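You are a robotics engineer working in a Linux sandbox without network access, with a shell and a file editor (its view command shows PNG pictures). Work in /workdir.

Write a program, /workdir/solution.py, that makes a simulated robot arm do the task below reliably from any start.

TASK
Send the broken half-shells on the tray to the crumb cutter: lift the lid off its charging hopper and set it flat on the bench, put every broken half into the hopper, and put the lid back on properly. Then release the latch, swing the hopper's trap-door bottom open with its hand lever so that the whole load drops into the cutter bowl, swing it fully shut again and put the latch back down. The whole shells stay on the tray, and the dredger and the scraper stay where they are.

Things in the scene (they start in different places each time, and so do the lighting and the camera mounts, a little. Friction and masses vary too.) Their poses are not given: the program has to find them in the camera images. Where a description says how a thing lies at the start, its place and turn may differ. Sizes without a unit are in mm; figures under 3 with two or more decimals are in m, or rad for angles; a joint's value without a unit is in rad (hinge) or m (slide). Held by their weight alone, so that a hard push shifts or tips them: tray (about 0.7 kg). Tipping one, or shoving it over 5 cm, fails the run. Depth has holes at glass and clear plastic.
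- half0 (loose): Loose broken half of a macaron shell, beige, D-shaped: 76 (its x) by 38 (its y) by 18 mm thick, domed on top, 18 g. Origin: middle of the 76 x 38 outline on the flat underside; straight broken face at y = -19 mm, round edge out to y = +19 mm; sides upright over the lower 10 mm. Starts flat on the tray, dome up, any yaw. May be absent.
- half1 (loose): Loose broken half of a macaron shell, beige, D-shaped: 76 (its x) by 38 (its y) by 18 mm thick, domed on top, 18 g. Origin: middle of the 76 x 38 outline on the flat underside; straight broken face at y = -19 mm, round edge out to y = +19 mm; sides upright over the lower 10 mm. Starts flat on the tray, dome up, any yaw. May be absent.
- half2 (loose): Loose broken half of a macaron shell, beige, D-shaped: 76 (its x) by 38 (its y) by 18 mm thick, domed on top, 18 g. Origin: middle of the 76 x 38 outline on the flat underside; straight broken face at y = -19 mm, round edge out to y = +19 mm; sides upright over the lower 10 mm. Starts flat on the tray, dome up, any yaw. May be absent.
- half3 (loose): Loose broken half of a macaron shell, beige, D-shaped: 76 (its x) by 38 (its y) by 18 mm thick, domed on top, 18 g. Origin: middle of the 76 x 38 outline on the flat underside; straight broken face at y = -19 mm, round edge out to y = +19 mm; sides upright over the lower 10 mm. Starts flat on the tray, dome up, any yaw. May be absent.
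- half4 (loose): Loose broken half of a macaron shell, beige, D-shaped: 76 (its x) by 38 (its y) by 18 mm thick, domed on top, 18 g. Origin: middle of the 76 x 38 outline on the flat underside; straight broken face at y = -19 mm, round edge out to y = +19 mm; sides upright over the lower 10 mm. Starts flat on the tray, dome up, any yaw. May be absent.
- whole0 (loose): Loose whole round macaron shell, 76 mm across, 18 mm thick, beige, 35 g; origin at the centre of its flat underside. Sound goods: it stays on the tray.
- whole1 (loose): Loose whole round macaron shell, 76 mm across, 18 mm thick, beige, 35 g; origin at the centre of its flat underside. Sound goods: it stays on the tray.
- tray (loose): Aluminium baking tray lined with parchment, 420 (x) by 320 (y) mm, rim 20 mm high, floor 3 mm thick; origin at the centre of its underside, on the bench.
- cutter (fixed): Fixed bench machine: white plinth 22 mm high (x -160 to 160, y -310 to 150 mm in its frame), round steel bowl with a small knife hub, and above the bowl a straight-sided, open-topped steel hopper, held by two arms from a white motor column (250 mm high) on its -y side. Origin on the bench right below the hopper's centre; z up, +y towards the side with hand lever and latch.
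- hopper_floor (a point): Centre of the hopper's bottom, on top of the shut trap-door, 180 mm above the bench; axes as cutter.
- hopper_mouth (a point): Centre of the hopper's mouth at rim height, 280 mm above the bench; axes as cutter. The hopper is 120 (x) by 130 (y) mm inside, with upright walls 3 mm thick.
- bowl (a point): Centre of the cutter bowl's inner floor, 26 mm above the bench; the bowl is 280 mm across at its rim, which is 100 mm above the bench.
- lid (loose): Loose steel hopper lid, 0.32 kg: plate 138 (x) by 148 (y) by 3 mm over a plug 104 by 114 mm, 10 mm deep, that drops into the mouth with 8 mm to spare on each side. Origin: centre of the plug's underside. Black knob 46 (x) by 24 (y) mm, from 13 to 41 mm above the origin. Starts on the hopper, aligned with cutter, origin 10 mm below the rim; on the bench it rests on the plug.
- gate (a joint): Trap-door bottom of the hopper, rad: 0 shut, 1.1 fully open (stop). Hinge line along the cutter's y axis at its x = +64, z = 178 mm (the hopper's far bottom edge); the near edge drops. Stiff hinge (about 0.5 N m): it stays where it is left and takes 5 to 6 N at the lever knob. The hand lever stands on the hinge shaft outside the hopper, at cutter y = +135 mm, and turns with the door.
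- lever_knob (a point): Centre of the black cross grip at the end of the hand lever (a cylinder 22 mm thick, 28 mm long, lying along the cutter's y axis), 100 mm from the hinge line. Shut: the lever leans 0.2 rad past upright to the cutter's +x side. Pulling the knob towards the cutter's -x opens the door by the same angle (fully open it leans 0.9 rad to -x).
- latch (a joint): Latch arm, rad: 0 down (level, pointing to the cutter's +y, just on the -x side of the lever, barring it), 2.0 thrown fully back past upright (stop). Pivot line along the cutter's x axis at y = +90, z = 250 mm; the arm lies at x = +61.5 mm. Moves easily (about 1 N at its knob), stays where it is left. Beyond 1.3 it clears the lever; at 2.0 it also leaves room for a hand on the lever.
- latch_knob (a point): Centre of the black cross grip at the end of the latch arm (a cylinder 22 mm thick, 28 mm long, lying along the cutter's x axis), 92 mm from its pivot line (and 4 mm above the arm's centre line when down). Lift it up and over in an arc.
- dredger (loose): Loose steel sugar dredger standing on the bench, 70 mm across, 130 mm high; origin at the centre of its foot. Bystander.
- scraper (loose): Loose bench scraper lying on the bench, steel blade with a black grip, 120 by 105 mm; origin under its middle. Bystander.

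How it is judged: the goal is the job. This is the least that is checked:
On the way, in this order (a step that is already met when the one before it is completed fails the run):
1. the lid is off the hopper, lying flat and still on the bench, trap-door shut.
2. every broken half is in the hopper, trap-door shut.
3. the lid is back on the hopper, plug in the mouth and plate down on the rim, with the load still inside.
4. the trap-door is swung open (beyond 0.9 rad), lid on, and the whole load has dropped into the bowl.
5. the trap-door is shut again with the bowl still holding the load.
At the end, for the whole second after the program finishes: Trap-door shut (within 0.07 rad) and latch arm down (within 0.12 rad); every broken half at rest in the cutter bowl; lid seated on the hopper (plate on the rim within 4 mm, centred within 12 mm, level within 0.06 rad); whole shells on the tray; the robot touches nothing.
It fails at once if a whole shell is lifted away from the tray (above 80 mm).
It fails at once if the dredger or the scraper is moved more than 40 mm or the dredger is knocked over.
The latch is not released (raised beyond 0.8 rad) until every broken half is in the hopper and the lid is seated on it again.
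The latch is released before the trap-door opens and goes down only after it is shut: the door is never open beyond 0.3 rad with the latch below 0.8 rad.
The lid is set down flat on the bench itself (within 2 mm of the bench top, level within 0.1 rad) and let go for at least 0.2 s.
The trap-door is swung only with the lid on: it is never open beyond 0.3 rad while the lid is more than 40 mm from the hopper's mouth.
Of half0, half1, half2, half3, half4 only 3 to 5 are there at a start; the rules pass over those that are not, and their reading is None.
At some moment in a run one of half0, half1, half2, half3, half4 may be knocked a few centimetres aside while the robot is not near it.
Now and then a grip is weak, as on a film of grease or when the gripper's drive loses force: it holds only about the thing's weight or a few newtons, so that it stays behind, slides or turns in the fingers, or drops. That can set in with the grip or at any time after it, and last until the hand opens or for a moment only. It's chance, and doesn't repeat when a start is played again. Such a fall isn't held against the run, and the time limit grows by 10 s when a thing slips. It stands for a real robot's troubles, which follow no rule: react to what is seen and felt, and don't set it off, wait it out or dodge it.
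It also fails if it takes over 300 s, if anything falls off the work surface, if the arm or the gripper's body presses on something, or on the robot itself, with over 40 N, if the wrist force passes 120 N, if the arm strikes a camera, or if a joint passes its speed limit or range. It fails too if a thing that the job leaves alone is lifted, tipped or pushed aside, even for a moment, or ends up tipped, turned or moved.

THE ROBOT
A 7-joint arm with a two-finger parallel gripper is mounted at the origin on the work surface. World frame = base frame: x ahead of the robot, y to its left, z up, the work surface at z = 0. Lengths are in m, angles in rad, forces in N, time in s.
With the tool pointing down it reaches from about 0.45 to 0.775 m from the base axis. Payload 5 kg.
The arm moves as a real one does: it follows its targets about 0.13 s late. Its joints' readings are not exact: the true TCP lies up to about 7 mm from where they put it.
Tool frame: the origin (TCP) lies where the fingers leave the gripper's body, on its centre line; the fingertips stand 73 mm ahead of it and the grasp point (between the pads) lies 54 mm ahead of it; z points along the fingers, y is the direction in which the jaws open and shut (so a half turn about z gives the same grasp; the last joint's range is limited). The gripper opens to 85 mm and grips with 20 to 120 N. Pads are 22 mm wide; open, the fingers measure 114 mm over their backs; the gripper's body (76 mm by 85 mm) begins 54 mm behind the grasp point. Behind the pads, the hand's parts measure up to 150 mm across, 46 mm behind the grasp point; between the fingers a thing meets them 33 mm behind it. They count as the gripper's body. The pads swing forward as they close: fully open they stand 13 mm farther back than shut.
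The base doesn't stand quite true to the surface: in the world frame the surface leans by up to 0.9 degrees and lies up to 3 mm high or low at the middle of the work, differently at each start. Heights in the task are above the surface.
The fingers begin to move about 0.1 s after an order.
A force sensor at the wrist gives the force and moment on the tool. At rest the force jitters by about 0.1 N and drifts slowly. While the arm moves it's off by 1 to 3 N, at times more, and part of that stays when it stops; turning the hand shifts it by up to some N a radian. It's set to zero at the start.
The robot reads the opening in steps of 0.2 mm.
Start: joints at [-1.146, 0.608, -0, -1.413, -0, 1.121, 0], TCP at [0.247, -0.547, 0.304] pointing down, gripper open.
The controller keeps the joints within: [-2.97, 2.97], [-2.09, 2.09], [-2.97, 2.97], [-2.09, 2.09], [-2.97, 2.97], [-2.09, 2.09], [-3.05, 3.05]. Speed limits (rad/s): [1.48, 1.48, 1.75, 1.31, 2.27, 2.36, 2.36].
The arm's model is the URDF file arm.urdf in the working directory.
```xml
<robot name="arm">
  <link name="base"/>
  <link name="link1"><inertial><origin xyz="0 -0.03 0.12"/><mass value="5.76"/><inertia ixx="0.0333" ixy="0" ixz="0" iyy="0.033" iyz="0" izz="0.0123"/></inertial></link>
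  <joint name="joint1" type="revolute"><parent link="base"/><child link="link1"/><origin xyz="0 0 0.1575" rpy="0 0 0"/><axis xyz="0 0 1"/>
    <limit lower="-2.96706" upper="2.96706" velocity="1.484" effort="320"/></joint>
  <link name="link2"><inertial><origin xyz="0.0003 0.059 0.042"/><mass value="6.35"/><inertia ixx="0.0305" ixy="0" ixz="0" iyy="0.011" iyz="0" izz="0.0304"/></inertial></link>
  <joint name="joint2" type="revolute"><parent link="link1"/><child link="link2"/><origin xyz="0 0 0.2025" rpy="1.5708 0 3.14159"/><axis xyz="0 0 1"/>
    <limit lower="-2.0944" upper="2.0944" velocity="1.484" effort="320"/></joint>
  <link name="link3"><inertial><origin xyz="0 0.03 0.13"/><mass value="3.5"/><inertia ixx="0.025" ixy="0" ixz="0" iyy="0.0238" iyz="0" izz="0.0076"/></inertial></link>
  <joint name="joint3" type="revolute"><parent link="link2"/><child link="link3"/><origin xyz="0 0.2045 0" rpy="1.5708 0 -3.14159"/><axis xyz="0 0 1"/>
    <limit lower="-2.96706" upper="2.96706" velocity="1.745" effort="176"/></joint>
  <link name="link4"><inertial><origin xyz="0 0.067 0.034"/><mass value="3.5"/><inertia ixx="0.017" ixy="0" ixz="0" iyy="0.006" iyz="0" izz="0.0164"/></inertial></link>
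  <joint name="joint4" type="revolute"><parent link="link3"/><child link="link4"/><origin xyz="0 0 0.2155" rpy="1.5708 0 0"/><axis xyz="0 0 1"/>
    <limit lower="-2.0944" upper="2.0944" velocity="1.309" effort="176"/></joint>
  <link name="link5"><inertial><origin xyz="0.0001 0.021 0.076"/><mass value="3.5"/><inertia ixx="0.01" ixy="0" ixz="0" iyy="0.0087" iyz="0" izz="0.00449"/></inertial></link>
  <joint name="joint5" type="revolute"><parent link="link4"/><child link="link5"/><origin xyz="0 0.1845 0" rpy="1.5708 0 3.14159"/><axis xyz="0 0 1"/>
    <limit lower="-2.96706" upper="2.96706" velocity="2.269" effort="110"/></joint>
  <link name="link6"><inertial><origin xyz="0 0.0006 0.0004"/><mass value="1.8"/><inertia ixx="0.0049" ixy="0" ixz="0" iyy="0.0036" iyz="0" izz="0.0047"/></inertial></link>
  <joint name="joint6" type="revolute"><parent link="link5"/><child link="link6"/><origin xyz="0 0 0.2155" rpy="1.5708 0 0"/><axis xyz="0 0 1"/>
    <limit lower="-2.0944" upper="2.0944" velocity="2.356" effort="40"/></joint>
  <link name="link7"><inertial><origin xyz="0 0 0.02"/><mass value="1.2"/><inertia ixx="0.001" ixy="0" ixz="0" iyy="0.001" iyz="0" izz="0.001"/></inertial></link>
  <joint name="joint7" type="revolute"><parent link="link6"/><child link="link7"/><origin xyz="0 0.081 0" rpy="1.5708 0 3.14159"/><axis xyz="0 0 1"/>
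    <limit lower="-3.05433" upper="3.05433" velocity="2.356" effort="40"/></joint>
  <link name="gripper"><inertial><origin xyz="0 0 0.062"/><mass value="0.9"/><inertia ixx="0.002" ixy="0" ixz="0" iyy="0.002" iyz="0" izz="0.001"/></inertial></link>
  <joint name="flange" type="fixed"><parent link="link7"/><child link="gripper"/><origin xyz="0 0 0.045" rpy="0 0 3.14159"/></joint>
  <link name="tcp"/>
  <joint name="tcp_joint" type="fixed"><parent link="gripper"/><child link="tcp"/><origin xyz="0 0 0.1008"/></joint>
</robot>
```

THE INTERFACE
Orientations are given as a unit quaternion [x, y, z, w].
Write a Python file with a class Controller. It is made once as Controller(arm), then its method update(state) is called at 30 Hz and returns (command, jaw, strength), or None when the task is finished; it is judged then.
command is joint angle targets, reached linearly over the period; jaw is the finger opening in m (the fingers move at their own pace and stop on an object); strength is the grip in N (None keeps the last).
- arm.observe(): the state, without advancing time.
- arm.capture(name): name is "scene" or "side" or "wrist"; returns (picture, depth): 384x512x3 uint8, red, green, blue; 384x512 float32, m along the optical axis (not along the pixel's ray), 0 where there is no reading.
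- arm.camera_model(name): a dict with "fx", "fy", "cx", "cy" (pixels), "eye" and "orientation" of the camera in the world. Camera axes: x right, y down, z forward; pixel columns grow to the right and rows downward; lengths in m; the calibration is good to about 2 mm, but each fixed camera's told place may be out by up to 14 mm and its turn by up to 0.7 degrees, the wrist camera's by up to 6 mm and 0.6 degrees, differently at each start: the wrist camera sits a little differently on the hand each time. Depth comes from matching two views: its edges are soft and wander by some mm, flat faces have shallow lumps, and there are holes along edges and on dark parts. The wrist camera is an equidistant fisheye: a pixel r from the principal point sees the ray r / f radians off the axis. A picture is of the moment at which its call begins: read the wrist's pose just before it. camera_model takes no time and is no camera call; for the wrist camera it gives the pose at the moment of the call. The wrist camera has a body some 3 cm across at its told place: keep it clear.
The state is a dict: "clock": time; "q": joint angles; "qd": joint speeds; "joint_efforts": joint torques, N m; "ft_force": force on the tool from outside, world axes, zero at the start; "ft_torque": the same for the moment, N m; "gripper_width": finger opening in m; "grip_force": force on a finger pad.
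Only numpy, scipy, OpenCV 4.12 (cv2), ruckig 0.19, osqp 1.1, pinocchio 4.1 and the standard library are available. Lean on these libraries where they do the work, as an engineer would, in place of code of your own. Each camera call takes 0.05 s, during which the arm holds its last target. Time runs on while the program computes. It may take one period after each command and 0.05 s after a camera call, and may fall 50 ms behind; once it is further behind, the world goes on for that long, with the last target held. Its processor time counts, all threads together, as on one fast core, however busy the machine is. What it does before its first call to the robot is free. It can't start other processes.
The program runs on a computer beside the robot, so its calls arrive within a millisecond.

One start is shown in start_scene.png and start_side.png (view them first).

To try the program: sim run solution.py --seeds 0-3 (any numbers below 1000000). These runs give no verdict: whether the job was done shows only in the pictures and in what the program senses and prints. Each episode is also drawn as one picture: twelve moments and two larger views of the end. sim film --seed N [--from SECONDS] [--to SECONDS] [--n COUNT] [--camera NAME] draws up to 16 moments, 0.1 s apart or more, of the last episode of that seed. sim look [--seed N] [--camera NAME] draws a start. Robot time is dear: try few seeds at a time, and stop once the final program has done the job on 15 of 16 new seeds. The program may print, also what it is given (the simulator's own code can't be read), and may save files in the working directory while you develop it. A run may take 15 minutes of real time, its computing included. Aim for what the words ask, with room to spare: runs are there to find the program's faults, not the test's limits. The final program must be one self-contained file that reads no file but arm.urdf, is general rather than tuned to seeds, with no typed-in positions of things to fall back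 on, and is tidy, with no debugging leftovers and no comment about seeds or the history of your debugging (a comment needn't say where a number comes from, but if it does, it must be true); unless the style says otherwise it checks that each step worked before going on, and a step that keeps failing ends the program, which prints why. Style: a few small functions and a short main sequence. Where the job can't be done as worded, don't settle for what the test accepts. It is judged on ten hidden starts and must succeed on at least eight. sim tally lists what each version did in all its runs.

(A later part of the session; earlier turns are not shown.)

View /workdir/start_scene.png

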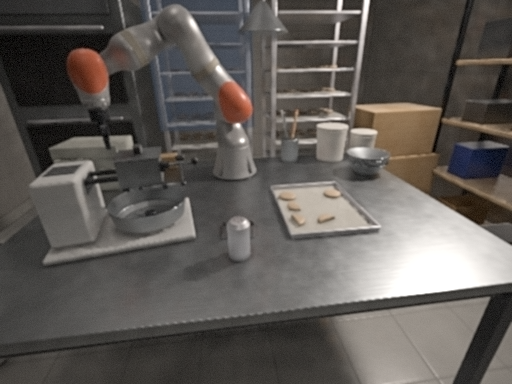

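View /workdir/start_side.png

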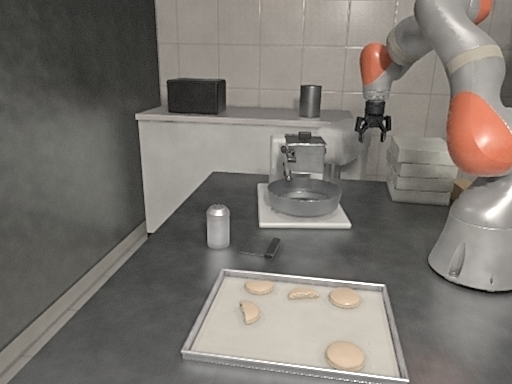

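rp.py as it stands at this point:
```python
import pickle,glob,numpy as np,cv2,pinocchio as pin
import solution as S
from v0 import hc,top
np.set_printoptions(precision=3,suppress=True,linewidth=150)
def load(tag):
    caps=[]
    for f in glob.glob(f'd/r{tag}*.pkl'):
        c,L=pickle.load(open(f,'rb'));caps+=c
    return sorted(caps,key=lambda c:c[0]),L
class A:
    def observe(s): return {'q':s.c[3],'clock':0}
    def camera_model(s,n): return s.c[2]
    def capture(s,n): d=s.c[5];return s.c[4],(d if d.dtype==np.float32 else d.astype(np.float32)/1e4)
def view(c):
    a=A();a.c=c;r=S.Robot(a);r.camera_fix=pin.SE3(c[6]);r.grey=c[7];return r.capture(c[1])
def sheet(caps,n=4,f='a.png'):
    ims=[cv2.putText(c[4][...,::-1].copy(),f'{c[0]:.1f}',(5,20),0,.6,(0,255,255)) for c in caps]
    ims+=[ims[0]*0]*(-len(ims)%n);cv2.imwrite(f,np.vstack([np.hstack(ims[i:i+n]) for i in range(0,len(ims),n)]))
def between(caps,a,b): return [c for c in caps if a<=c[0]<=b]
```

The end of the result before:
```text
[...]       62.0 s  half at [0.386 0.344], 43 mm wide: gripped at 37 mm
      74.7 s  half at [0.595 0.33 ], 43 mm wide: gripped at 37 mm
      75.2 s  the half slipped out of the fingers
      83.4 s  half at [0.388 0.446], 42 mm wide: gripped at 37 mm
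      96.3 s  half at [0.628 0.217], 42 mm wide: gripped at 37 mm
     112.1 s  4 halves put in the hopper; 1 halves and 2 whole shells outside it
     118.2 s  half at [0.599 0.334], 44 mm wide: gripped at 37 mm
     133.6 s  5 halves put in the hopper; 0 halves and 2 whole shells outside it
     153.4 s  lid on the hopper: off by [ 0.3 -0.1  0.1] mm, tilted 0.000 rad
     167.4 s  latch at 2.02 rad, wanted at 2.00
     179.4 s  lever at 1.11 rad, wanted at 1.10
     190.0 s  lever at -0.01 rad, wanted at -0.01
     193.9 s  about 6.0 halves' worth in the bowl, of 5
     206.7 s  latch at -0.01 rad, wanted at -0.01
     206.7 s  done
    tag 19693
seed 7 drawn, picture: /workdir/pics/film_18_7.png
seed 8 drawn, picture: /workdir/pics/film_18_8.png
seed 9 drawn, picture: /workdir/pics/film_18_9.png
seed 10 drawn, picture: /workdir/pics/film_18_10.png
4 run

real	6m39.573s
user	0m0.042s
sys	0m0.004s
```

```bash
cd /workdir; python3 - <<'E'
from rp import *
caps,L=load('77917');cs=between(caps,22.5,25)[:2]+between(caps,43,62)[:2]+between(caps,153,157)+between(caps,2,11)[:2]
o=[];w=[]
for c in cs:
    im=cv2.blur(c[4],(3,3)).astype(np.float32);k=(im[...,0]-im[...,2])/(im[...,0]+im[...,2]+20)
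    o.append(c[4][...,::-1]);w.append(hc(k-c[7],-.05,.25));print(c[0],c[7])
cv2.imwrite('a.png',np.vstack([np.hstack(o[:4]),np.hstack(w[:4]),np.hstack(o[4:8]),np.hstack(w[4:8])]))
E
```

View /workdir/a.png

```text
23.275 -0.0038022813
24.4583 -0.0038022813
47.75 -0.0038022813
48.5333 -0.0038022813
154.325 -0.0038022813
156.175 -0.0038022813
3.8667 0.0
6.0833 0.0
```

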